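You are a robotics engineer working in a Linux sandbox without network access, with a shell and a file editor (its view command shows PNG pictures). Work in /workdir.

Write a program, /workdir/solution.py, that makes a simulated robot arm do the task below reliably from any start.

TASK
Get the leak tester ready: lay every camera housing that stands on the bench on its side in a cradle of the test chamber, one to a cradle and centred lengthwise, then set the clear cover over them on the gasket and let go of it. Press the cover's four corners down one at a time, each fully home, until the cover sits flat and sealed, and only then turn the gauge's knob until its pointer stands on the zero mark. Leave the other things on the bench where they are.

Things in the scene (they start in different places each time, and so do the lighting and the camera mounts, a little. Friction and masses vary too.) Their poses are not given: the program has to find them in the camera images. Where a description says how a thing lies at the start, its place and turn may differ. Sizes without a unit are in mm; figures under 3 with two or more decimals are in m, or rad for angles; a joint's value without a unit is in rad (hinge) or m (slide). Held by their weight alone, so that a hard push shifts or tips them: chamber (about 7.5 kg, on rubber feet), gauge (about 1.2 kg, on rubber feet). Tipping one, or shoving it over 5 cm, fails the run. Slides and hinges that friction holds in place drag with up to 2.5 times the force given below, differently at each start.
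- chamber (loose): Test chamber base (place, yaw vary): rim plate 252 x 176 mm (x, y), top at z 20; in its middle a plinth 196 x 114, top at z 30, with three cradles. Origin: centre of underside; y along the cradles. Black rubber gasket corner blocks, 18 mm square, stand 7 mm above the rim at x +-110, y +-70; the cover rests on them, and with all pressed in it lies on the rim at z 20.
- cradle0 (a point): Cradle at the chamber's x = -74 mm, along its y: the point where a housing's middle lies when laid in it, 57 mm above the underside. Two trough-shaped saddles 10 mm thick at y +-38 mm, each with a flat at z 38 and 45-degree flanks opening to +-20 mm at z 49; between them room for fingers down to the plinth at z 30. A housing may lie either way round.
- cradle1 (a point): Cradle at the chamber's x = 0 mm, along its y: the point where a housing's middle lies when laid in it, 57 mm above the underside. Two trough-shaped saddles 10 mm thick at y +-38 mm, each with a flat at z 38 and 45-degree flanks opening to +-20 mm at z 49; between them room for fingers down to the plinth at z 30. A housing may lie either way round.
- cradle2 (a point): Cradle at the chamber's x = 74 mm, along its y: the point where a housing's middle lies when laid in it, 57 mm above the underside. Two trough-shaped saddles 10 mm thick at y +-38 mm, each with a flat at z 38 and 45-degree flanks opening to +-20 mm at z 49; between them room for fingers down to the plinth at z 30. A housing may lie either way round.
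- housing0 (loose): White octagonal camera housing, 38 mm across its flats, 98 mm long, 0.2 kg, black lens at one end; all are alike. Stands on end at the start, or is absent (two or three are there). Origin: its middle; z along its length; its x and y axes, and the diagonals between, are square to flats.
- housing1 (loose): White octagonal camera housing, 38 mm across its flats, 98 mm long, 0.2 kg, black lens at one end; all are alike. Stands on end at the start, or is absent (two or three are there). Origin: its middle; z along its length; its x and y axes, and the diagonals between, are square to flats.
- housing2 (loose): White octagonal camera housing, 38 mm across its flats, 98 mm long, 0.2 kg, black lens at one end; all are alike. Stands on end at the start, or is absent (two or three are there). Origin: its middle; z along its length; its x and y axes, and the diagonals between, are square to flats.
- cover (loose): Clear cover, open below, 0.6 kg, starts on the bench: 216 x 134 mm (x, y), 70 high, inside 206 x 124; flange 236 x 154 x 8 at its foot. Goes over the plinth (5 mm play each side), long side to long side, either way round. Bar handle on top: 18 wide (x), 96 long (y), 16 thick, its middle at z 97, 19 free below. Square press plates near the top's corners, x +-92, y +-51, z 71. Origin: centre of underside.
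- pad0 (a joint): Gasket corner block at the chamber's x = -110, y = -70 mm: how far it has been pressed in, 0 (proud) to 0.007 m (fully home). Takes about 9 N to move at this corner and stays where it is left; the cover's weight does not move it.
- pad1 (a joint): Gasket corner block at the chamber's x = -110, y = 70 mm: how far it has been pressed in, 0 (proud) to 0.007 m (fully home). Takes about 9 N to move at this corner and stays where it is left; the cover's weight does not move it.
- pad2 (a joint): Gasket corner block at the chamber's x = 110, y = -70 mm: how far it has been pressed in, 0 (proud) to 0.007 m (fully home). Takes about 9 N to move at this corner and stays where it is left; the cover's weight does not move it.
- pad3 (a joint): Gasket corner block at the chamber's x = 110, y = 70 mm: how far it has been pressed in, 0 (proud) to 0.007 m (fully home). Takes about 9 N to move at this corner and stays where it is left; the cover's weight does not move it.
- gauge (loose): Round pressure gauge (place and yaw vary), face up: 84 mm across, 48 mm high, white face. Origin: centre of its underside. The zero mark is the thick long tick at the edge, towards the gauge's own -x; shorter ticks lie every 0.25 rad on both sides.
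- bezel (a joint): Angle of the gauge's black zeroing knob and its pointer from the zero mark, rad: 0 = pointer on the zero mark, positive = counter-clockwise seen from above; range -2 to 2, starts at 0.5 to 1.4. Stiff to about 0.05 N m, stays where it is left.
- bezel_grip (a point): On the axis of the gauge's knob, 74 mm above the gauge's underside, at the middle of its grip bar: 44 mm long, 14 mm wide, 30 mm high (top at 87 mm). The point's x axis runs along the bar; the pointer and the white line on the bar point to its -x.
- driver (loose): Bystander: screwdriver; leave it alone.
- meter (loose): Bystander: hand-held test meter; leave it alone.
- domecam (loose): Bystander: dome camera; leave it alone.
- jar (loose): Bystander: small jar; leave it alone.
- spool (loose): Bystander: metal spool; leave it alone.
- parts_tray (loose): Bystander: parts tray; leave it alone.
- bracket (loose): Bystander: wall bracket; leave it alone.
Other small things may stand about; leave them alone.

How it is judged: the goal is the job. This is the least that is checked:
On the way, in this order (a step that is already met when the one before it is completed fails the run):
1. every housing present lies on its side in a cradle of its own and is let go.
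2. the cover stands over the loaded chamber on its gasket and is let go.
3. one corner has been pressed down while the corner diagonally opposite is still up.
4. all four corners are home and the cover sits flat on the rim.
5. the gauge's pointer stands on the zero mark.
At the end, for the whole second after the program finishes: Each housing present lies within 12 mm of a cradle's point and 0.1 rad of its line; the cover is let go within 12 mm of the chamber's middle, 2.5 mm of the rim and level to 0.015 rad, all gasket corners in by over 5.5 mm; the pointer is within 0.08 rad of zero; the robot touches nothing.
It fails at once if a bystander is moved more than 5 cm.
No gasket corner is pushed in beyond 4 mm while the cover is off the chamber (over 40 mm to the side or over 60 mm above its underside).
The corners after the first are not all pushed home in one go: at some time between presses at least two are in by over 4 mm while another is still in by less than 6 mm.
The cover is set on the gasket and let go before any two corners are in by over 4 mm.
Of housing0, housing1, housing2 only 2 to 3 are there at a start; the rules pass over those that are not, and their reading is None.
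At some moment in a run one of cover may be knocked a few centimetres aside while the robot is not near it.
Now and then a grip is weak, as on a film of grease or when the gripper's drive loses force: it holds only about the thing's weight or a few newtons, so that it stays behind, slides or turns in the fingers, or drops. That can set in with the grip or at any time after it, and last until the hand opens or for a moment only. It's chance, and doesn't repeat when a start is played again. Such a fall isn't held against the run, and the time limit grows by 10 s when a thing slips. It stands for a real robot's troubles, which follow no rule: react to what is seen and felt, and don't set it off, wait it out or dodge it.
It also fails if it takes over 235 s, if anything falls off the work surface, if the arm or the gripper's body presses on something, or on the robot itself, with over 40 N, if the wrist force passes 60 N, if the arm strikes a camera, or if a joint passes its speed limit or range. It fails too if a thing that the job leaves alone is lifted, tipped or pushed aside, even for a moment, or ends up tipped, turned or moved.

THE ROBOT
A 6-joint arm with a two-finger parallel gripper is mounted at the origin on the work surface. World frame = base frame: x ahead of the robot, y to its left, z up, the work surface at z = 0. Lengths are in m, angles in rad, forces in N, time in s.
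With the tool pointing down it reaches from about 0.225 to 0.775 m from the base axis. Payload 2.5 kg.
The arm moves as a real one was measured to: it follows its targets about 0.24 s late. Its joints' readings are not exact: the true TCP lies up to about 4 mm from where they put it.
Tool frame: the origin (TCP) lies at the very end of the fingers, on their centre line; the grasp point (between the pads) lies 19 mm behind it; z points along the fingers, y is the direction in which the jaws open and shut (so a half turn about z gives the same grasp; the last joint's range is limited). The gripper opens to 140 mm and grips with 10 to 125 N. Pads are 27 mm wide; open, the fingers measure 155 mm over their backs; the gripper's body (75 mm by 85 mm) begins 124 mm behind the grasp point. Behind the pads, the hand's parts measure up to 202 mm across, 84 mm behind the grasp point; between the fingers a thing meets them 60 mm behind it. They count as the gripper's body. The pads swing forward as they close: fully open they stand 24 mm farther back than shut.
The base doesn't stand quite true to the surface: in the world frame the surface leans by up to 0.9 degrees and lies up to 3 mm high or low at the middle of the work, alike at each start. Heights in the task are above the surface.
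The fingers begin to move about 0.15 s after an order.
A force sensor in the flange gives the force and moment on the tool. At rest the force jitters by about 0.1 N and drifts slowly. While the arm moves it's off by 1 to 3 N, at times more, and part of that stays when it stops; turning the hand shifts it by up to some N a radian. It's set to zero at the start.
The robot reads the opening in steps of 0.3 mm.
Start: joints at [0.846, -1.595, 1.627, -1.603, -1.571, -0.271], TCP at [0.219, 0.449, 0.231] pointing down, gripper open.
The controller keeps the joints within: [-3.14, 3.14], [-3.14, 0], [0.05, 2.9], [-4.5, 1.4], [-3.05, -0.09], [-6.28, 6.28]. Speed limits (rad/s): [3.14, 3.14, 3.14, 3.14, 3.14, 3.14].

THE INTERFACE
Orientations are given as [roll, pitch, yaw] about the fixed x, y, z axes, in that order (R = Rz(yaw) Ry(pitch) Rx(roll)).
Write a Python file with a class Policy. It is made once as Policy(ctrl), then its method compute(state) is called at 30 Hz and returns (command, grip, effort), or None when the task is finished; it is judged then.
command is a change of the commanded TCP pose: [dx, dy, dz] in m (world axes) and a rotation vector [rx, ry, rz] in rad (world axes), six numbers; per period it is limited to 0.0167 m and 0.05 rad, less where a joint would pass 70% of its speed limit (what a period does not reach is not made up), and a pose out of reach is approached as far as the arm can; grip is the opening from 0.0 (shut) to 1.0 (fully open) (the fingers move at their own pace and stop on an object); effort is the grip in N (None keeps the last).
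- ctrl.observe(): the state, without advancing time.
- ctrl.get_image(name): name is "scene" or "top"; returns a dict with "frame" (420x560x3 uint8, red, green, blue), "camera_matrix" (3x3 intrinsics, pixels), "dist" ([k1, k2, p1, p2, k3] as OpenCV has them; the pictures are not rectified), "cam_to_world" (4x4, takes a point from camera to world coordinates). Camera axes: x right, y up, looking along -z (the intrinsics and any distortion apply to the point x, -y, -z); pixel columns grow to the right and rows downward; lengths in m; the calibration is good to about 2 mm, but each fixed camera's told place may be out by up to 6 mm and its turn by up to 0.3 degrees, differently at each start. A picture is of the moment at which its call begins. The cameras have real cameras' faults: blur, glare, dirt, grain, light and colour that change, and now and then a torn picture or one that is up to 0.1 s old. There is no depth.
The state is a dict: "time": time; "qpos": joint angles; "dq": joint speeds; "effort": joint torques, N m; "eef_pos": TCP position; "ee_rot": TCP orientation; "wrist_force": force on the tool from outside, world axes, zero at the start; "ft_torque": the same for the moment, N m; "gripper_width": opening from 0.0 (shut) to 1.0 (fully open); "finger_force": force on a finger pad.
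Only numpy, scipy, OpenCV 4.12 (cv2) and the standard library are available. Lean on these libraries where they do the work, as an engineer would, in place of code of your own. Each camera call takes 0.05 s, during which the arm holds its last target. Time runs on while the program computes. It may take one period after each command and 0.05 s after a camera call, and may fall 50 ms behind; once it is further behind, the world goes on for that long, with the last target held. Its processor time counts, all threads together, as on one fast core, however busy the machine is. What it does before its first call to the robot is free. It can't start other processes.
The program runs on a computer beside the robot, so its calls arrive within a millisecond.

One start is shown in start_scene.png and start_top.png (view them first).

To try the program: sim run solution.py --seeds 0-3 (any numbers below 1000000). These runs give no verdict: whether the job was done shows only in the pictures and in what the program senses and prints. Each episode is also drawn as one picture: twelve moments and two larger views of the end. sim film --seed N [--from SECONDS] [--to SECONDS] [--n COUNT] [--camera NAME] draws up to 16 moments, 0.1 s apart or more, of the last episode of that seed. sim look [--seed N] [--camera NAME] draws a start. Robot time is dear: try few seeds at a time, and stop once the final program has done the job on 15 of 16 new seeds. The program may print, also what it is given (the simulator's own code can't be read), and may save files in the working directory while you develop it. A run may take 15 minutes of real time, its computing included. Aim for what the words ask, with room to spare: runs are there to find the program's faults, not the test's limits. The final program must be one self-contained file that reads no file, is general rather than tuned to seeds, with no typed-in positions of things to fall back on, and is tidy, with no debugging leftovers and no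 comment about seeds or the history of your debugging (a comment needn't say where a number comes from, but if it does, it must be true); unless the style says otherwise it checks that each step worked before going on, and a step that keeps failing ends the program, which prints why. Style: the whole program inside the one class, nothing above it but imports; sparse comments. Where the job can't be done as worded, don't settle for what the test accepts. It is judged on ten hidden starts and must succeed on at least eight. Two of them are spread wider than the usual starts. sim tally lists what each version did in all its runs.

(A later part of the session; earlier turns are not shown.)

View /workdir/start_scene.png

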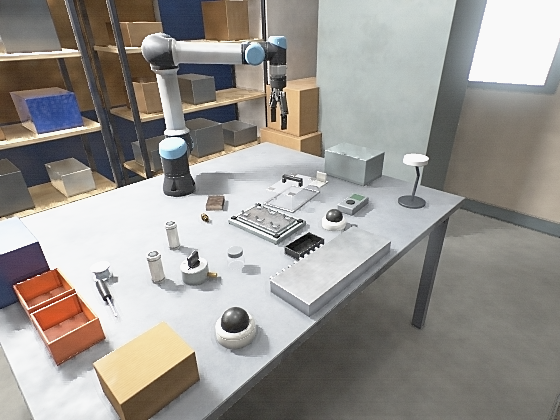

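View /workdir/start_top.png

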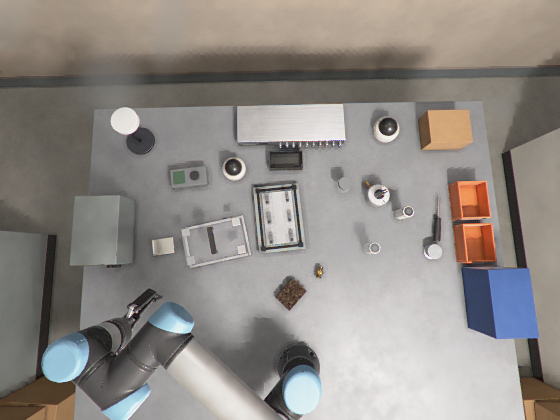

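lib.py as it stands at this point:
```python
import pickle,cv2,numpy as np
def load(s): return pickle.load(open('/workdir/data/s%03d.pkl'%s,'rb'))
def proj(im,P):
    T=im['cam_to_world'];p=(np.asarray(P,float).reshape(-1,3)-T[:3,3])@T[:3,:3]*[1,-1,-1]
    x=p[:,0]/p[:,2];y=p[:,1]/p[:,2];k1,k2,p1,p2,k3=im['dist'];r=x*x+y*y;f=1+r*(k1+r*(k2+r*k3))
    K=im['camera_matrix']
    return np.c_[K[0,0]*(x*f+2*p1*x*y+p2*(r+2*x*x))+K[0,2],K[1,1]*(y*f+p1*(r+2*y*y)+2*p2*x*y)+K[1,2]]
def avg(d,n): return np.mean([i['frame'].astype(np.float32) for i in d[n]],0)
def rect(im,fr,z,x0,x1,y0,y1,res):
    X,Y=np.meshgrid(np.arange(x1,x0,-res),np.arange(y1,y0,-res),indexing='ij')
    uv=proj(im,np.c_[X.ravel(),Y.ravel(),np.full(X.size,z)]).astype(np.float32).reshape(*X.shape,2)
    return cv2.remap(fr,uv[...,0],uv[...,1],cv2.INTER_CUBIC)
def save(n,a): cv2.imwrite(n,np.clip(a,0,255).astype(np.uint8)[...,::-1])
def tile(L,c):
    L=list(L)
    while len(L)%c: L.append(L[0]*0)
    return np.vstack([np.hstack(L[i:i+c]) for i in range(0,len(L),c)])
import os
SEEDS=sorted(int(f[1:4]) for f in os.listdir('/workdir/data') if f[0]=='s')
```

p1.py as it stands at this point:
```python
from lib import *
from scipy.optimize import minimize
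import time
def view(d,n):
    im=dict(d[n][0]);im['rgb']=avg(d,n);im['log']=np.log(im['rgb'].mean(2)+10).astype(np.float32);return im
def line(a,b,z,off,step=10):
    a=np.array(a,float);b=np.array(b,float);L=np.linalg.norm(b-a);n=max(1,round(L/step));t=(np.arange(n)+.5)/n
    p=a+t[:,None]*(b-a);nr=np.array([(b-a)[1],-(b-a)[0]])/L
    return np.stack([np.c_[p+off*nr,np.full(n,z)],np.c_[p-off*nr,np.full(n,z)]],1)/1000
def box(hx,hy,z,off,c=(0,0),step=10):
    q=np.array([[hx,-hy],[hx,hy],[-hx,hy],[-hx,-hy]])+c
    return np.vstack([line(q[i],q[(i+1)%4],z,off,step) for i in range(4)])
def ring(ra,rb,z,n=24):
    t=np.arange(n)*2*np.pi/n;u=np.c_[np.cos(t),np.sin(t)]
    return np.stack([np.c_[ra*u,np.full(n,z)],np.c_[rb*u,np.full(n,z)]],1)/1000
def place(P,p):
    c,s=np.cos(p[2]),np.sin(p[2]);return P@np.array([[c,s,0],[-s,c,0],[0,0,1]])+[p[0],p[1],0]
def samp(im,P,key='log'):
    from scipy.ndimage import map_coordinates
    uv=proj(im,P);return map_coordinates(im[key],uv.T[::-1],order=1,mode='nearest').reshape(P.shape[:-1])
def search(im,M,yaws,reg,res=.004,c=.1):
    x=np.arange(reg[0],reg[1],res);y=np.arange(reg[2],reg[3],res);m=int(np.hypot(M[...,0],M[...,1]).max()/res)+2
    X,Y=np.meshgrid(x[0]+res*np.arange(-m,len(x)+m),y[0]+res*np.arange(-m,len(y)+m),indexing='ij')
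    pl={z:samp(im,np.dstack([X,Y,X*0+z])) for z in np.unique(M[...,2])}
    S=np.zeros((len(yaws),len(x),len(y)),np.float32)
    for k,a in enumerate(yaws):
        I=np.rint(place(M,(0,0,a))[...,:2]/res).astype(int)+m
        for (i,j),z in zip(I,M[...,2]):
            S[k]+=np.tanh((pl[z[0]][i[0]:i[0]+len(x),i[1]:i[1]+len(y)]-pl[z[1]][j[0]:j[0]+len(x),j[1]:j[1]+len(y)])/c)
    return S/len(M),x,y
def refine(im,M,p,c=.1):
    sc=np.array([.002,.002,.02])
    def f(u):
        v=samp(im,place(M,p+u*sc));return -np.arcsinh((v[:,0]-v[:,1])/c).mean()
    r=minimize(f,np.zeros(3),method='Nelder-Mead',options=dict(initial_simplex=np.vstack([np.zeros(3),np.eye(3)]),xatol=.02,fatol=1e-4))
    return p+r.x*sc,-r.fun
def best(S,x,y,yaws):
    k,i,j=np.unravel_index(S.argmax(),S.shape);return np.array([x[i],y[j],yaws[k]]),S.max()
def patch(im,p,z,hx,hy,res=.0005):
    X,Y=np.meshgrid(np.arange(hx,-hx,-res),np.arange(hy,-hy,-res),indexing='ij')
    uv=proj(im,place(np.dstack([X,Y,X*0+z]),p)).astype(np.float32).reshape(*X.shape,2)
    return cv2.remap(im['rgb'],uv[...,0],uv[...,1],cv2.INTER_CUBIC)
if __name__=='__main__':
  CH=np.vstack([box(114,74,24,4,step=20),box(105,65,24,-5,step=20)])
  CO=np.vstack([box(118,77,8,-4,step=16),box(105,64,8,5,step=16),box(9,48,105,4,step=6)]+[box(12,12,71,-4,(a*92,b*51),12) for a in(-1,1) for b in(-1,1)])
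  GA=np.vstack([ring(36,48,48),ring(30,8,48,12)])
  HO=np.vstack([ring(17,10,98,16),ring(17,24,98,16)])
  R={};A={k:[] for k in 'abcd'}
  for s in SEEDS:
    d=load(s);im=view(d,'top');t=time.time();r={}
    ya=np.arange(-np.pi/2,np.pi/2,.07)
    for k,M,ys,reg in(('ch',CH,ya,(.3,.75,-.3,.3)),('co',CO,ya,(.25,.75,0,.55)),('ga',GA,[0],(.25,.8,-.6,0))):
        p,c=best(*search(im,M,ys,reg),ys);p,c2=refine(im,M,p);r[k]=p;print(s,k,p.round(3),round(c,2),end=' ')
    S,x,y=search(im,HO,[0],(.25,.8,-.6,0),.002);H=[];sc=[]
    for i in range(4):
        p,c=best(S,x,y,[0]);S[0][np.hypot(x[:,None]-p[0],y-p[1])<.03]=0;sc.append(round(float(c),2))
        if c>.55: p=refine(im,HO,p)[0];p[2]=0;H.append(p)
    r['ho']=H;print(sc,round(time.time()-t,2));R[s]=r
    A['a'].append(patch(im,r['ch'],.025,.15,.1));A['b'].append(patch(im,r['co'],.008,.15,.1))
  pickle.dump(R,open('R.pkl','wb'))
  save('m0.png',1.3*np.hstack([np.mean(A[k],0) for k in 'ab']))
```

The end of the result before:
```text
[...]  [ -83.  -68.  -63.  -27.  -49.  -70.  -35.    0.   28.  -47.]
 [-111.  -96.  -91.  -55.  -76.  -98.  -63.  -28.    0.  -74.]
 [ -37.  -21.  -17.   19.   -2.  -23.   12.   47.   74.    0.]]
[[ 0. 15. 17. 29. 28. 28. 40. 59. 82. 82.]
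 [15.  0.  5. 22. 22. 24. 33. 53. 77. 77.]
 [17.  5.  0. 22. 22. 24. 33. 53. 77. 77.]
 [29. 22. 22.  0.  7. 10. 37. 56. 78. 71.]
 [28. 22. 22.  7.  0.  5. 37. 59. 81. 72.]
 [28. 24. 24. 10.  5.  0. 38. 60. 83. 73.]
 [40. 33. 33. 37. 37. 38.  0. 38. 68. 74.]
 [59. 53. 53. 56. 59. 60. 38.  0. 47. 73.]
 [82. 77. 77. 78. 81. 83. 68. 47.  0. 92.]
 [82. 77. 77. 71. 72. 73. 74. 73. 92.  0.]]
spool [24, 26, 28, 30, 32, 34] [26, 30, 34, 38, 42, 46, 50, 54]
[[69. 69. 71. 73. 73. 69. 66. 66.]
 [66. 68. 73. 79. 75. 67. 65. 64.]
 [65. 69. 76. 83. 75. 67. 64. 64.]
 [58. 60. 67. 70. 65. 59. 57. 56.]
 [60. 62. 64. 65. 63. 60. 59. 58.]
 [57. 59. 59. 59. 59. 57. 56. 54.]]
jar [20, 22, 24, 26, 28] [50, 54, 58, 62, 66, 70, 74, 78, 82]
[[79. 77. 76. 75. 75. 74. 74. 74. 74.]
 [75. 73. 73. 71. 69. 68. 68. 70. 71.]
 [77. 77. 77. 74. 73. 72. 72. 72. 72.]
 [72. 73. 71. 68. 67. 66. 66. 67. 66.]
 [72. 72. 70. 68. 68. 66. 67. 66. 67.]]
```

```bash
cd /workdir; cat > solution.py <<'E'
import cv2
import numpy as np
from scipy.ndimage import map_coordinates
from scipy.optimize import least_squares, minimize
from scipy.spatial.transform import Rotation


class Policy:
    """Loads the leak tester, seals its cover and zeroes its gauge.

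    Poses are [x, y, z, roll, pitch, yaw] in the bench frame (z above the surface); the hand
    points straight down at zero roll and pitch. A model of a thing is an array of point
    pairs that straddle its edges, the brighter point first. Steps are generators of commands.
    """

    RATE = 30
    LEAD = 0.11                       # s of feed-forward against the arm's lag
    BENCH_TURN = (0.0038, -0.0104, 0.0)   # the surface in the world frame, measured by touch
    BENCH_HEIGHT = -0.0045
    AREA = (0.2, 0.82, -0.62, 0.62)   # the part of the bench that is searched
    CRADLES = (0.0, -0.074, 0.074)
    TRAVEL = 0.175                    # fingertip height between places
    UP = np.array([0.0, 0.0, 1.0])

    def __init__(self, ctrl):
        self.ctrl = ctrl
        self.job = self.run()
        self.state = self.target = None
        self.opening, self.effort = 0.14, 30.0
        self.bench = Rotation.from_rotvec(self.BENCH_TURN)
        self.origin = self.BENCH_HEIGHT * self.UP
        self.cameras, self.views = {}, {}
        self.build_models()

    def compute(self, state):
        self.state = state
        command = next(self.job, None)
        return None if command is None else (command, self.opening / 0.14, self.effort)

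    # ---- geometry

    @staticmethod
    def pose(x=0.0, y=0.0, z=0.0, roll=0.0, pitch=0.0, yaw=0.0):
        return np.array([x, y, z, roll, pitch, yaw], float)

    @staticmethod
    def turn(pose):
        return Rotation.from_euler("xyz", pose[..., 3:])

    def put(self, points, pose):
        return np.asarray(points) @ self.turn(pose).as_matrix().T + pose[:3]

    @staticmethod
    def nearest(angle, to, period):
        return to + (angle - to + period / 2) % period - period / 2

    def joints(self, pose):
        """Joint angles of the UR5e arm for a hand pose (elbow up); NaN out of reach."""
        along, _, back = self.turn(pose).as_matrix().T
        wrist = pose[:3] + 0.3433 * back
        with np.errstate(invalid="ignore"):
            q1 = np.arctan2(wrist[1], wrist[0]) - np.arcsin(0.1333 / np.hypot(*wrist[:2]))
            out = np.array([np.cos(q1), np.sin(q1), 0.0])
            side = np.array([-out[1], out[0], 0.0])
            q5 = -np.arccos(-back @ side)
            axis = np.cross(back, side) / np.sin(q5)
            point = wrist - 0.0997 * axis
            r, h = point @ out, point[2] - 0.1625
            q3 = np.arccos((r * r + h * h - 0.425 ** 2 - 0.3922 ** 2) / (2 * 0.425 * 0.3922))
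        q2 = -np.arctan2(h, r) - np.arctan2(0.3922 * np.sin(q3), 0.425 + 0.3922 * np.cos(q3))
        q4 = -np.arctan2(axis[2], axis @ out) - np.pi / 2 - q2 - q3
        q6 = np.arctan2(-np.cross(axis, along) @ back, axis @ along)
        return np.array([q1, q2, q3, q4, q5, self.nearest(q6, q1 - pose[5], 2 * np.pi)])

    def reachable(self, start, end, samples=5):
        q = np.array([self.joints(p) for p in np.linspace(start, end, samples)])
        return bool(np.all((q > [-3.0, -2.9, 0.4, -4.3, -2.8, -5.9]) & (q < [3.0, -0.1, 2.45, 1.2, -0.35, 5.9])))

    def clearance(self, pose, opening, obstacles):
        """Least distance from the hand to upright cylinders given as rows of x, y, radius, height."""
        half = opening / 2
        sections = [(d, 0.014, half, half + 0.008) for d in (0.0, 0.012, 0.024, 0.036)]
        sections += [(0.048, 0.015, half, half + 0.018), (0.064, 0.018, half, half + 0.026),
                     (0.08, 0.02, 0.0, half + 0.032), (0.11, 0.02, 0.0, max(half + 0.025, 0.065)),
                     (0.143, 0.038, 0.0, 0.065), (0.18, 0.04, 0.0, 0.043)]
        hand = self.put([(x, s * y, d) for d, w, y0, y1 in sections for x in (-w, 0, w)
                         for y in (y0, (y0 + y1) / 2, y1) for s in (-1, 1)], pose)[:, None]
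        beside = np.linalg.norm(hand[..., :2] - obstacles[:, :2], axis=-1) - obstacles[:, 2]
        above = hand[..., 2] - obstacles[:, 3]
        return np.min(np.hypot(beside.clip(0), above.clip(0)) + np.maximum(beside, above).clip(None, 0))

    # ---- models (built in mm)

    @staticmethod
    def rim(x, y, z, gap, step, centre=(0, 0)):
        """Pairs round a rectangle of half sizes x, y; brighter outside if gap is positive."""
        pairs = []
        for normal, reach, span in (((1, 0), x, y), ((-1, 0), x, y), ((0, 1), y, x), ((0, -1), y, x)):
            count = max(1, round(2 * span / step))
            for t in ((np.arange(count) + 0.5) * 2 / count - 1) * span:
                point = np.multiply(normal, reach) + np.multiply(normal[::-1], t) + centre
                pairs.append([[*(point + s * gap * np.array(normal)), z] for s in (1, -1)])
        return np.array(pairs) / 1000

    @staticmethod
    def ring(bright, dark, z, count):
        angles = np.arange(count) * 2 * np.pi / count
        return np.array([[(r * np.cos(a), r * np.sin(a), z) for r in (bright, dark)] for a in angles]) / 1000

    @staticmethod
    def stripe(xs, z, bright, dark):
        """Pairs across a stripe along x, on both its sides."""
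        return np.array([[(x, s * bright, z), (x, s * dark, z)] for x in xs for s in (-1, 1)]) / 1000

    def build_models(self):
        self.corners = np.array([(-1, -1), (-1, 1), (1, 1), (1, -1)])
        self.gasket = np.vstack([self.rim(114, 74, 21, 4, 18), self.rim(106, 66, 21, -4, 18)]
                                + [self.rim(9, 9, 27, 4, 9, c * (110, 70)) for c in self.corners])
        self.flange = np.vstack([self.rim(118, 77, 8, -3.5, 18), self.rim(107, 66, 8, 3.5, 18)])
        self.plates = np.vstack([self.rim(12, 12, 71, -4, 24, c * (92, 51)) for c in self.corners])
        self.handle = self.rim(9, 48, 105, 4, 8)
        self.lid = np.vstack([self.flange, self.plates, self.handle])
        self.lens = np.vstack([self.ring(18, 13, 98, 24), self.ring(18, 23, 98, 12)])
        self.face = self.ring(38, 43, 48, 36)
        self.dial = np.vstack([self.face, self.ring(28, 8, 48, 12)])
        tick = self.stripe((-34, -37), 48, 4, 0)
        self.ticks = np.vstack([self.stripe(np.linspace(-28, -38, 4), 48, 4, 0)]
                               + [self.put(tick, self.pose(yaw=k / 4)) for k in range(-7, 8) if k])
        self.brass = self.stripe(np.linspace(50, 68, 7), 17, 2, 10)
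        self.bar = np.vstack([self.stripe(np.linspace(-20, -6, 6), 87, 0, 5),
                              self.stripe(np.linspace(-20, 20, 6), 87, 11, 4.5)])

    # ---- vision

    def look(self, frames=5):
        shots = [{name: self.ctrl.get_image(name) for name in ("top", "scene")} for _ in range(frames)]
        self.views = {}
        for name, shot in shots[0].items():
            if name not in self.cameras:
                told, back = shot["cam_to_world"], self.bench.inv()
                self.cameras[name] = dict(turn=back.as_matrix() @ told[:3, :3], K=shot["camera_matrix"],
                                          place=back.apply(told[:3, 3] - self.origin), dist=shot["dist"])
            stack = np.array([s[name]["frame"] for s in shots])
            colour = (stack.sum(0, dtype=np.float32) - stack.max(0) - stack.min(0)) / (frames - 2)
            red, green, blue = cv2.split(colour)
            grey = (red + 2 * green + blue) / 4
            self.views[name] = dict(camera=self.cameras[name], grey=grey / (cv2.GaussianBlur(grey, (0, 0), 5) + 10),
                                    yellow=((red + green) / 2 - blue) / (grey + 30))
        return self.views["top"], self.views["scene"]

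    @staticmethod
    def project(camera, points):
        p = (points - camera["place"]) @ camera["turn"]
        x, y = -p[..., 0] / p[..., 2], p[..., 1] / p[..., 2]
        k1, k2, p1, p2, k3 = camera["dist"]
        r2 = x * x + y * y
        radial, K = 1 + r2 * (k1 + r2 * (k2 + r2 * k3)), camera["K"]
        return np.array([K[1, 1] * (y * radial + p1 * (r2 + 2 * y * y) + 2 * p2 * x * y) + K[1, 2],
                         K[0, 0] * (x * radial + p2 * (r2 + 2 * x * x) + 2 * p1 * x * y) + K[0, 2]])

    def sample(self, view, points, channel="grey"):
        return map_coordinates(view[channel], self.project(view["camera"], points), order=1, mode="nearest")

    def contrast(self, view, model, poses, channel="grey"):
        """Brightness steps over a model's pairs, for one pose or for rows of poses."""
        poses = np.asarray(poses)
        turns = np.swapaxes(self.turn(poses).as_matrix(), -1, -2)
        values = self.sample(view, model.reshape(-1, 3) @ turns + poses[..., None, :3], channel)
        return values[..., 0::2] - values[..., 1::2]

    def match(self, view, model, poses, channel="grey"):
        return np.tanh(self.contrast(view, model, poses, channel) / 0.1).mean(-1)

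    def sharpness(self, view, model, pose, channel="grey"):
        return np.arcsinh(self.contrast(view, model, pose, channel) / 0.2).mean(-1)

    def scan(self, view, model, area, step, yaws=(0.0,), signed=True):
        """Match of a level model over a grid of yaw, x and y."""
        nx, ny = round((area[1] - area[0]) / step), round((area[3] - area[2]) / step)
        pad = int(np.hypot(model[..., 0], model[..., 1]).max() / step) + 2
        x, y = np.meshgrid(area[0] + step * np.arange(-pad, nx + pad),
                           area[2] + step * np.arange(-pad, ny + pad), indexing="ij")
        planes = {z: 10 * self.sample(view, np.dstack([x, y, np.full_like(x, z)])) for z in np.unique(model[..., 2])}
        scores = np.zeros((len(yaws), nx, ny), np.float32)
        for score, yaw in zip(scores, yaws):
            cells = np.rint(self.put(model, self.pose(yaw=yaw))[..., :2] / step).astype(int) + pad
            for ((i, j), (k, l)), z in zip(cells, model[:, 0, 2]):
                rise = np.tanh(planes[z][i:i + nx, j:j + ny] - planes[z][k:k + nx, l:l + ny])
                score += rise if signed else np.abs(rise)
        return scores / len(model)

    def peaks(self, scores, area, step, yaws=(0.0,), count=1, apart=0.03):
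        best, found = scores.max(0), []
        for _ in range(count):
            i, j = np.unravel_index(best.argmax(), best.shape)
            pose = self.pose(area[0] + i * step, area[2] + j * step, yaw=yaws[scores[:, i, j].argmax()])
            found.append((pose, float(best[i, j])))
            cv2.circle(best, (int(j), int(i)), round(apart / step), -1, -1)
        return found

    @staticmethod
    def around(pose, reach):
        return pose[0] - reach, pose[0] + reach, pose[1] - reach, pose[1] + reach

    @staticmethod
    def refine(merit, pose, steps=(0.002, 0.002, 0, 0, 0, 0.02)):
        basis = np.diag(steps)[np.nonzero(steps)]
        n = len(basis)
        options = dict(initial_simplex=np.vstack([np.zeros(n), np.eye(n)]), xatol=0.03, fatol=1e-3)
        return pose + minimize(lambda u: -merit(pose + u @ basis), np.zeros(n),
                               method="Nelder-Mead", options=options).x @ basis

    def fit(self, view, model, pose, turning=True):
        return self.refine(lambda p: self.sharpness(view, model, p), pose, (0.002, 0.002, 0, 0, 0, 0.02 * turning))

    def align(self, camera, seen, true):
        """Corrects a camera's pose, as little as will do, so that what it saw at `seen` lies at `true`."""
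        pixels, told = self.project(camera, np.array(seen)), dict(camera)

        def errors(u):
            camera.update(turn=Rotation.from_rotvec(0.003 * u[:3]).as_matrix() @ told["turn"],
                          place=told["place"] + 0.004 * u[3:])
            return np.r_[(self.project(camera, np.array(true)) - pixels).ravel() / 0.3, u]

        errors(least_squares(errors, np.zeros(6)).x)

    def blocks(self, chamber):
        return self.put(np.c_[self.corners * (0.11, 0.07), np.full(4, 0.024)], chamber)

    def find_chamber(self):
        top, yaws = self.views["top"], np.arange(-np.pi / 2, np.pi / 2, 0.07)
        (pose, score), = self.peaks(self.scan(top, self.gasket, self.AREA, 0.004, yaws), self.AREA, 0.004, yaws)
        return self.fit(top, self.gasket, pose) if score > 0.55 else None

    def fit_gauge(self, pose):
        top = self.views["top"]
        pose = self.fit(top, self.face, pose, turning=False)

        def merit(p):
            return (0.5 * self.sharpness(top, self.face, p) + 2 * self.sharpness(top, self.ticks, p)
                    + 0.5 * self.sharpness(top, self.brass, p, "yellow"))

        turns = pose + np.outer(np.arange(-np.pi, np.pi, 0.02), self.pose(yaw=1))
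        pose = turns[self.sharpness(top, self.brass, turns, "yellow").argmax()]
        turns = pose + np.outer(np.arange(-0.1, 0.1, 0.01), self.pose(yaw=1))
        pose = self.refine(merit, turns[merit(turns).argmax()], (0.001, 0.001, 0, 0, 0, 0.02))
        return pose, (self.match(top, self.dial, pose) + self.match(top, self.ticks, pose)
                      + self.match(top, self.brass, pose, "yellow")) / 3

    def find_gauge(self, area, count):
        spots = self.peaks(self.scan(self.views["top"], self.dial, area, 0.003), area, 0.003, count=count)
        pose, score = max((self.fit_gauge(p) for p, _ in spots), key=lambda found: found[1])
        return pose if score > 0.45 else None

    def find_knob(self, gauge):
        """The pointer's angle from the zero mark, from the grip bar and its white line."""
        angles, shifts = np.arange(-2.0, 2.0, 0.03), (-0.0015, 0.0, 0.0015)
        poses = np.array([gauge + self.pose(x, y, yaw=a) for a in angles for x in shifts for y in shifts])
        score = sum(weight * self.sharpness(self.views[name], model, poses).reshape(len(angles), -1).max(1)
                    for name, model, weight in (("top", self.bar, 1.0), ("scene", self.bar[:12], 0.3)))
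        return angles[score.argmax()]

    def both_views(self, model, signed=True):
        top, scene = (self.scan(self.views[n], model, self.AREA, 0.002, signed=signed) for n in ("top", "scene"))
        return (top + cv2.dilate(scene[0], np.ones((5, 5)))) / 2

    def find_standing(self):
        spots = self.peaks(self.both_views(self.lens), self.AREA, 0.002, count=3)
        return [self.fit(self.views["top"], self.lens, p, turning=False) for p, score in spots if score > 0.6]

    def find_round_things(self, standing):
        """The spool and the jar, which may stand close to a housing, as cylinders."""
        found = []
        for radius, height in ((28, 38), (24, 58)):
            scores = self.both_views(self.ring(radius + 3, radius - 3, height, 24), signed=False)
            for pose, score in self.peaks(scores, self.AREA, 0.002, count=25):
                if (score > 0.6 and np.hypot(*(pose - self.gauge)[:2]) > 0.06
                        and all(np.hypot(*(pose - h)[:2]) > 0.042 for h in standing)):
                    found.append((*pose[:2], radius / 1000 + 0.003, height / 1000 + 0.004, score))
        return found

    def find_cover(self, area):
        top, yaws = self.views["top"], np.arange(-np.pi / 2, np.pi / 2, 0.06)
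        (pose, score), = self.peaks(self.scan(top, self.lid, area, 0.004, yaws), area, 0.004, yaws)
        pose = self.fit(top, self.lid, pose)
        return pose, self.match(top, self.lid, pose)

    def survey(self):
        top, scene = self.look(7)
        self.chamber, self.gauge = self.find_chamber(), self.find_gauge(self.AREA, 5)
        if self.chamber is None or self.gauge is None:
            return False
        # The scene camera is brought into line with the top one on things that both see.
        shifts = np.array([self.pose(x, y) for x in np.arange(-0.03, 0.03, 0.002) for y in np.arange(-0.03, 0.03, 0.002)])
        score = self.match(scene, self.gasket, self.chamber + shifts) + self.match(scene, self.dial, self.gauge + shifts)
        shift = shifts[score.argmax()]
        self.align(scene["camera"],
                   [*self.blocks(self.fit(scene, self.gasket, self.chamber + shift)),
                    self.fit(scene, self.dial, self.gauge + shift, turning=False)[:3] + 0.048 * self.UP],
                   [*self.blocks(self.chamber), self.gauge[:3] + 0.048 * self.UP])
        return True
E
cat > off.py <<'E'
import sys,time,importlib
from lib import *
import solution
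np.set_printoptions(precision=3,suppress=True,linewidth=220)
class C:
    def __init__(s,d): s.d=d;s.i={'top':0,'scene':0}
    def get_image(s,n): s.i[n]+=1;return s.d[n][s.i[n]%len(s.d[n])]
def px(P,n,pts): return P.project(P.cameras[n],np.array(pts,float))[::-1].T
def circ(P,img,n,c,r,z,col,f=3):
    a=np.linspace(0,6.3,20);u=px(P,n,np.c_[c[0]+r*np.cos(a),c[1]+r*np.sin(a),a*0+z]);cv2.polylines(img,[np.rint((u+.5)*f-.5).astype(np.int32)],True,col,1)
def poly(P,img,n,pts,col,f=3): cv2.polylines(img,[np.rint((px(P,n,pts)+.5)*f-.5).astype(np.int32)],True,col,1)
if __name__=='__main__':
  L=[]
  for s in SEEDS:
    d=load(s);P=solution.Policy(C(d));t=time.process_time();ok=P.survey();t1=time.process_time()-t
    H=P.find_standing();co,cs=P.find_cover(P.AREA);k=P.find_knob(P.gauge);rt=P.find_round_things(H)
    sc=[round(v,2) for p,v in P.peaks(P.both_views(P.lens),P.AREA,.002,count=4)]
    gs=[round(float(P.fit_gauge(p)[1]),2) for p,_ in P.peaks(P.scan(P.views['top'],P.dial,P.AREA,.003),P.AREA,.003,count=4)]
    top=P.views['top'];g=P.gauge
    y1=P.refine(lambda p:P.sharpness(top,P.ticks,p),g,(.001,.001,0,0,0,.02))-g
    y2=P.refine(lambda p:P.sharpness(top,P.brass,p,'yellow'),g,(0,0,0,0,0,.02))-g
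    print(s,ok,'t %.1f'%t1,sc,'cover %.2f'%cs,gs,'knob %.2f'%k,(y1[[0,1,5]]*1000).round(1),round(y2[5]*1000),len(rt))
    img=cv2.resize(avg(d,'top'),None,fx=3,fy=3,interpolation=cv2.INTER_CUBIC)
    for h in H: circ(P,img,'top',h,.019,.098,(0,255,0))
    for r in rt: circ(P,img,'top',r,r[2],r[3]-.004,(255,0,0) if r[2]>.03 else (0,0,255))
    poly(P,img,'top',P.put([[0,0,.087],[-.04,0,.087]],g+P.pose(yaw=k)),(255,0,255))
    poly(P,img,'top',P.put([[-.042,0,.048],[-.06,0,.048]],g),(255,255,0))
    poly(P,img,'top',P.put(np.c_[P.corners*(.118,.077),[.008]*4],co),(0,255,0));poly(P,img,'top',P.blocks(P.chamber),(255,255,0))
    img=img[450:900,420:1380].copy();cv2.putText(img,str(s),(3,18),0,0.6,(255,255,0),2);L.append(img)
  save('m0.png',tile(L[:10],2));save('m1.png',tile(L[10:20],2))
E
python3 off.py
```

View /workdir/m0.png

```text
Traceback (most recent call last):
  File "/workdir/off.py", line 15, in <module>
    d=load(s);P=solution.Policy(C(d));t=time.process_time();ok=P.survey();t1=time.process_time()-t
                ~~~~~~~~~~~~~~~^^^^^^
  File "/workdir/solution.py", line 27, in __init__
    self.job = self.run()
               ^^^^^^^^
AttributeError: 'Policy' object has no attribute 'run'
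```

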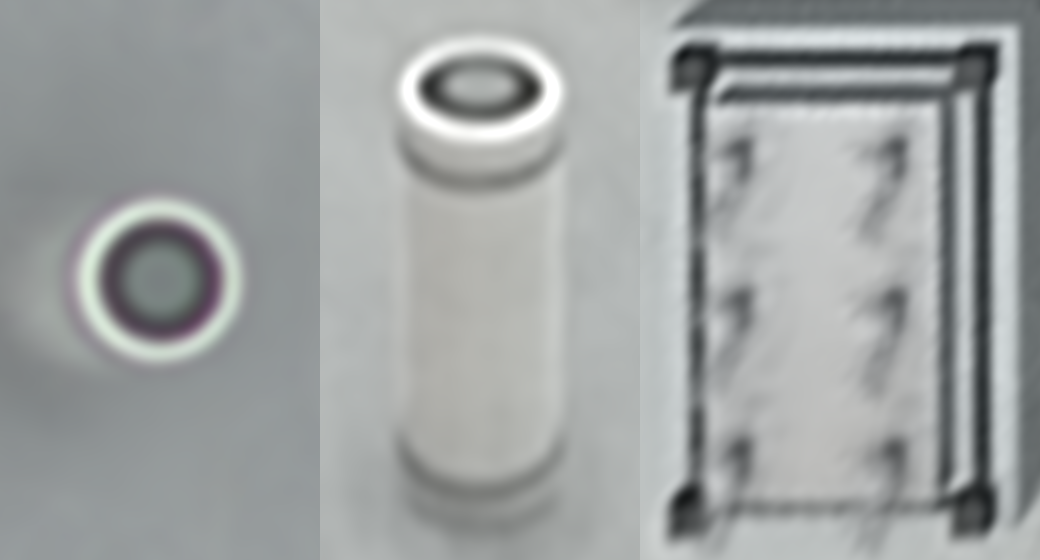

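```bash
cd /workdir; printf '\n    def run(self):\n        yield\n' >> solution.py; OMP_NUM_THREADS=1 OPENBLAS_NUM_THREADS=1 python3 off.py
```

View /workdir/m0.png

```text
0 True t 0.3 [0.99, 0.84, 0.44, 0.41] cover 0.84 [0.9, 0.36, 0.29, 0.34] knob 1.27 [ 0.1 -0.3 -3.3] 2 42
1 True t 0.3 [0.89, 0.89, 0.41, 0.4] cover 0.82 [0.86, 0.38, 0.3, 0.3] knob 1.30 [-0.1 -0.1 -3.8] 6 41
2 True t 0.3 [0.98, 0.95, 0.91, 0.48] cover 0.83 [0.84, 0.36, 0.32, 0.35] knob 1.06 [ 0.  -0.2 -5.5] 22 42
3 True t 0.3 [0.94, 0.92, 0.87, 0.46] cover 0.86 [0.86, 0.32, 0.33, 0.3] knob 1.21 [-0.  -0.1 -0.4] -6 43
4 True t 0.3 [0.88, 0.87, 0.74, 0.49] cover 0.84 [0.85, 0.36, 0.31, 0.4] knob 1.36 [0.1 0.  2.1] -3 43
5 True t 0.3 [0.98, 0.98, 0.51, 0.43] cover 0.76 [0.88, 0.28, 0.33, 0.36] knob 1.27 [ 0.1 -0.4 -9.4] 1 43
6 True t 0.3 [0.94, 0.93, 0.82, 0.42] cover 0.79 [0.85, 0.28, 0.42, 0.37] knob 1.33 [ 0.2 -0.   4.6] -5 42
7 True t 0.3 [0.98, 0.95, 0.93, 0.43] cover 0.83 [0.88, 0.35, 0.27, 0.44] knob 1.30 [0.1 0.1 2.5] -14 35
8 True t 0.3 [0.91, 0.87, 0.86, 0.43] cover 0.88 [0.86, 0.37, 0.29, 0.34] knob 0.88 [ 0.1 -0.1 -0.8] 1 43
9 True t 0.3 [0.98, 0.93, 0.92, 0.47] cover 0.82 [0.8, 0.29, 0.37, 0.3] knob 1.03 [-0.1 -0.1  0.3] -1 42
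10 True t 0.3 [0.99, 0.81, 0.78, 0.44] cover 0.91 [0.84, 0.33, 0.36, 0.42] knob 1.09 [-0.  -0.   0.6] -1 42
11 True t 0.3 [0.95, 0.92, 0.9, 0.41] cover 0.74 [0.72, 0.3, 0.28, 0.28] knob 1.24 [  0.4  -0.9 -20.1] 13 42
12 True t 0.3 [0.92, 0.91, 0.42, 0.39] cover 0.95 [0.81, 0.32, 0.29, 0.21] knob 1.36 [0.  0.  0.2] -4 40
13 True t 0.3 [0.94, 0.92, 0.41, 0.38] cover 0.85 [0.85, 0.32, 0.3, 0.25] knob 1.03 [0.3 0.3 8.2] -6 44
14 True t 0.3 [0.98, 0.91, 0.91, 0.43] cover 0.96 [0.84, 0.3, 0.27, 0.39] knob 1.39 [-0.  0.  1.] -6 41
15 True t 0.3 [0.96, 0.91, 0.39, 0.38] cover 0.84 [0.91, 0.28, 0.31, 0.26] knob 1.12 [-0.1 -0.  -0.6] 4 43
17 True t 0.3 [0.99, 0.97, 0.96, 0.4] cover 0.90 [0.85, 0.31, 0.3, 0.34] knob 0.76 [-0.  -0.1  0.4] -3 45
18 True t 0.3 [0.94, 0.94, 0.79, 0.5] cover 0.66 [0.7, 0.3, 0.22, 0.4] knob 1.03 [ 1.3 -0.  14.9] -12 41
19 True t 0.3 [0.91, 0.87, 0.44, 0.39] cover 0.82 [0.81, 0.29, 0.37, 0.29] knob 0.82 [ 0.2 -0.5 -7.9] -1 44
20 True t 0.3 [0.98, 0.95, 0.91, 0.46] cover 0.85 [0.84, 0.33, 0.34, 0.25] knob 0.76 [ 0.1 -0.9 -8.5] -4 44
21 True t 0.3 [0.94, 0.93, 0.92, 0.37] cover 0.92 [0.77, 0.28, 0.4, 0.34] knob 0.94 [-0.   0.2  6. ] -18 40
22 True t 0.3 [0.97, 0.95, 0.45, 0.44] cover 0.88 [0.87, 0.33, 0.31, 0.36] knob 0.94 [ 0.  -0.   0.4] -7 43
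23 True t 0.3 [0.9, 0.9, 0.38, 0.38] cover 0.90 [0.88, 0.24, 0.27, 0.25] knob 0.76 [ 0.  -0.  -0.4] 2 41
24 True t 0.4 [1.0, 0.99, 0.98, 0.47] cover 0.88 [0.9, 0.36, 0.32, 0.33] knob 0.64 [  0.1  -0.5 -12.1] 1 40
25 True t 0.4 [0.94, 0.89, 0.89, 0.41] cover 0.94 [0.85, 0.32, 0.19, 0.26] knob 0.58 [-0.1  0.1  4.6] -7 41
26 True t 0.4 [0.98, 0.89, 0.46, 0.44] cover 0.85 [0.89, 0.31, 0.27, 0.38] knob 0.73 [0.1 0.2 3.3] -10 43
27 True t 0.4 [0.92, 0.92, 0.89, 0.45] cover 0.90 [0.83, 0.36, 0.37, 0.31] knob 1.30 [0.3 0.1 7.5] -8 42
28 True t 0.4 [0.98, 0.94, 0.94, 0.5] cover 0.86 [0.84, 0.3, 0.27, 0.35] knob 0.70 [ 0.1 -0.2 -1.6] 26 41
29 True t 0.4 [0.9, 0.89, 0.38, 0.36] cover 0.90 [0.82, 0.34, 0.23, 0.42] knob 1.00 [-0.  -0.3 -4.1] 0 34
30 True t 0.3 [0.96, 0.92, 0.88, 0.5] cover 0.89 [0.8, 0.25, 0.3, 0.31] knob 1.33 [-0.2  0.2  5.9] -17 42
31 True t 0.3 [0.99, 0.94, 0.93, 0.48] cover 0.75 [0.81, 0.37, 0.37, 0.22] knob 0.64 [ -0.3  -1.  -21.4] 4 44
32 True t 0.3 [0.96, 0.9, 0.43, 0.39] cover 0.79 [0.81, 0.44, 0.27, 0.26] knob 0.61 [ 0.2 -0.1  4.3] -8 45
33 True t 0.3 [0.99, 0.97, 0.94, 0.44] cover 0.89 [0.91, 0.3, 0.35, 0.31] knob 0.76 [ 0.  -0.3 -3.1] -20 43
34 True t 0.3 [0.92, 0.91, 0.45, 0.45] cover 0.88 [0.85, 0.24, 0.25, 0.37] knob 1.33 [-0.2 -0.1 -3.1] 3 44
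35 True t 0.3 [0.95, 0.92, 0.4, 0.4] cover 0.86 [0.85, 0.32, 0.36, 0.4] knob 1.30 [ 0.3 -0.5 -9. ] 19 41
36 True t 0.3 [0.93, 0.92, 0.89, 0.45] cover 0.92 [0.87, 0.26, 0.27, 0.3] knob 0.85 [ 0.  -0.2 -1.7] 1 40
37 True t 0.3 [0.98, 0.96, 0.46, 0.44] cover 0.79 [0.88, 0.44, 0.32, 0.34] knob 0.55 [ 0. -0.  1.] -10 45
38 True t 0.3 [0.95, 0.93, 0.93, 0.44] cover 0.90 [0.81, 0.32, 0.32, 0.3] knob 1.06 [-0.1 -0.1 -2. ] 0 39
39 True t 0.3 [0.95, 0.89, 0.49, 0.46] cover 0.93 [0.84, 0.24, 0.27, 0.34] knob 0.97 [ 0.1 -0.2 -5.8] 12 45
```

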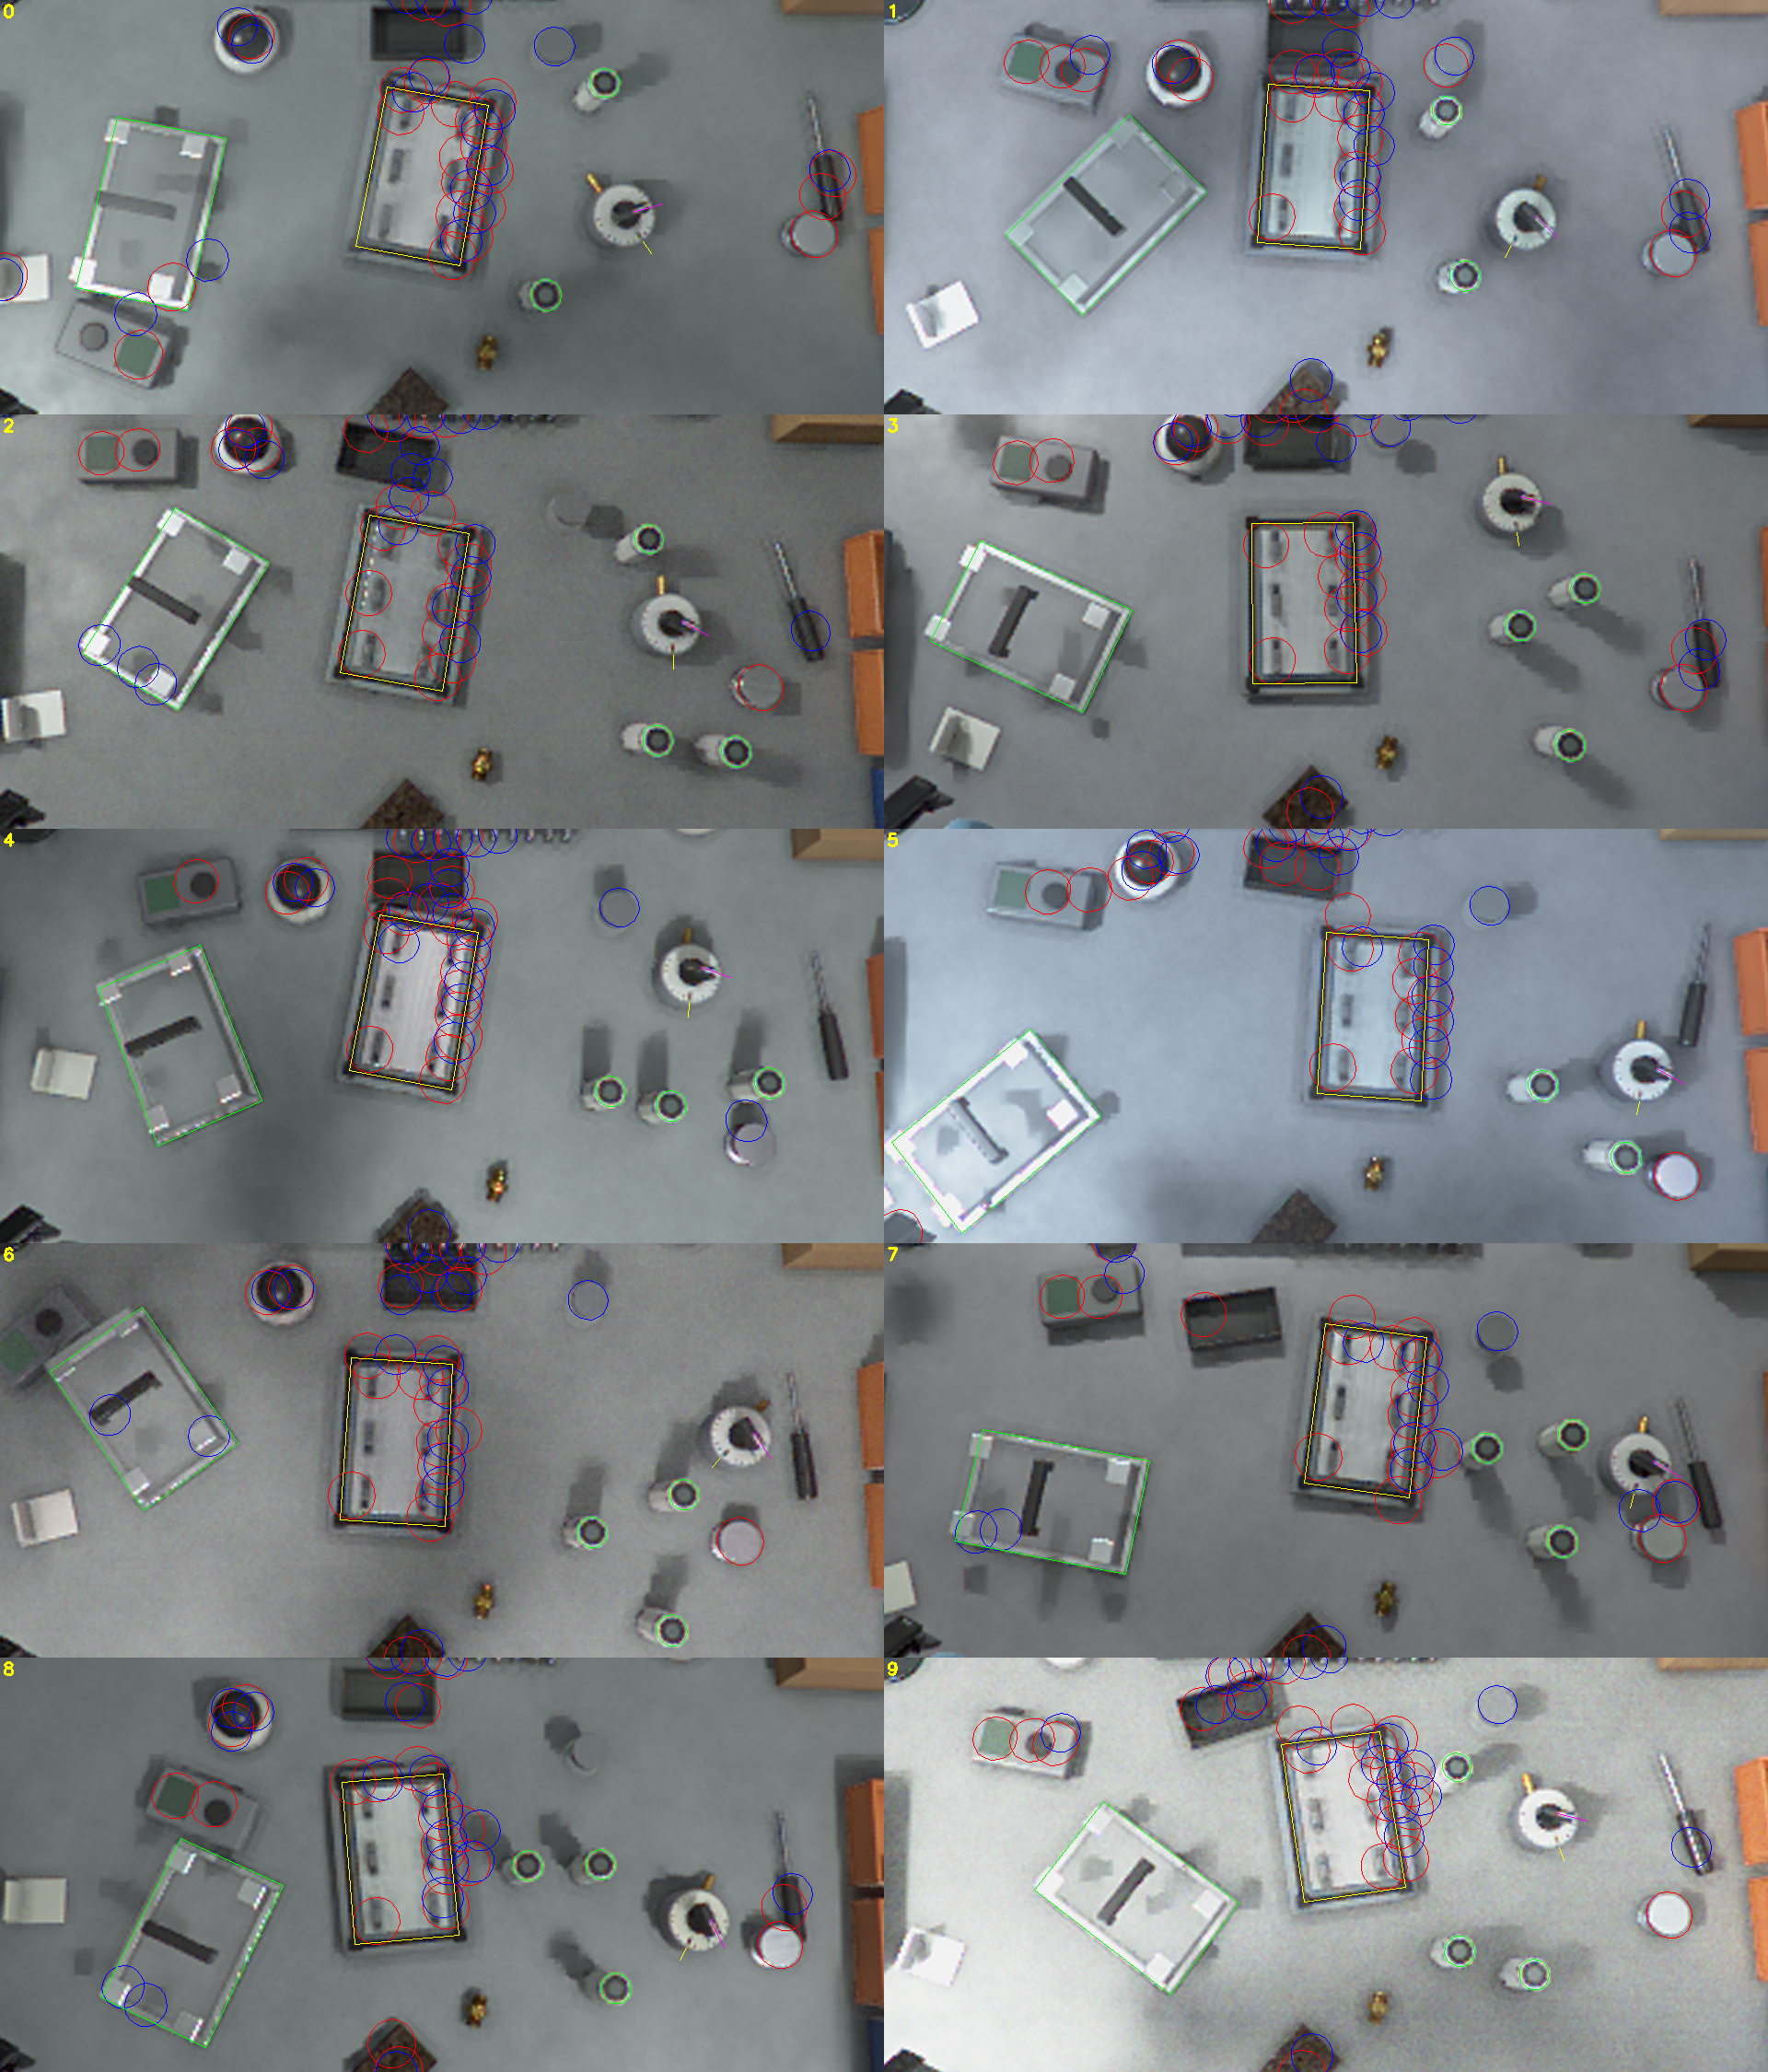

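```bash
cd /workdir; python3 - <<'E'
s=open('solution.py').read()
a=s.index('    def find_round_things');b=s.index('    def find_cover')
s=s[:a]+'''    def find_round_things(self, standing):
        """The likeliest places of the spool and the jar (plain discs), as cylinders."""
        found = []
        for radius, height in ((28, 38), (24, 58)):
            inside = np.vstack([self.ring(radius - 6, 10, height, 10), self.ring(radius - 10, 0, height, 6)])
            scores = (self.both_views(self.ring(radius + 3, radius - 3, height, 24), signed=False)
                      - 0.6 * self.scan(self.views["top"], inside, self.AREA, 0.002, signed=False))
            spots = [p for p, score in self.peaks(scores, self.AREA, 0.002, count=12) if score > 0.35
                     and not self.over_chamber(p, 0.015) and np.hypot(*(p - self.gauge)[:2]) > 0.06
                     and 0.042 < min((np.hypot(*(p - h)[:2]) for h in standing), default=1.0) < 0.2]
            found += [(*p[:2], radius / 1000 + 0.003, height / 1000 + 0.004) for p in spots[:2]]
        return found

    def local(self, pose):
        """A position in the chamber's frame."""
        return self.turn(self.chamber).inv().apply(pose[:3] - self.chamber[:3])

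    def over_chamber(self, pose, margin):
        return bool(np.all(np.abs(self.local(pose)[:2]) < np.array([0.126, 0.088]) + margin))

'''+s[b:]
open('solution.py','w').write(s)
s=open('off.py').read()
s=s.replace("img=img[450:900,420:1380].copy()","img=cv2.resize(img[450:900,900:1400],(240,216),interpolation=cv2.INTER_AREA)").replace("save('m0.png',tile(L[:10],2));save('m1.png',tile(L[10:20],2))","save('m0.png',tile(L,8))").replace("True,col,1)\ndef poly","True,col,2)\ndef poly")
open('off.py','w').write(s)
E
export OMP_NUM_THREADS=1 OPENBLAS_NUM_THREADS=1; python3 off.py >/dev/null
```

View /workdir/m0.png

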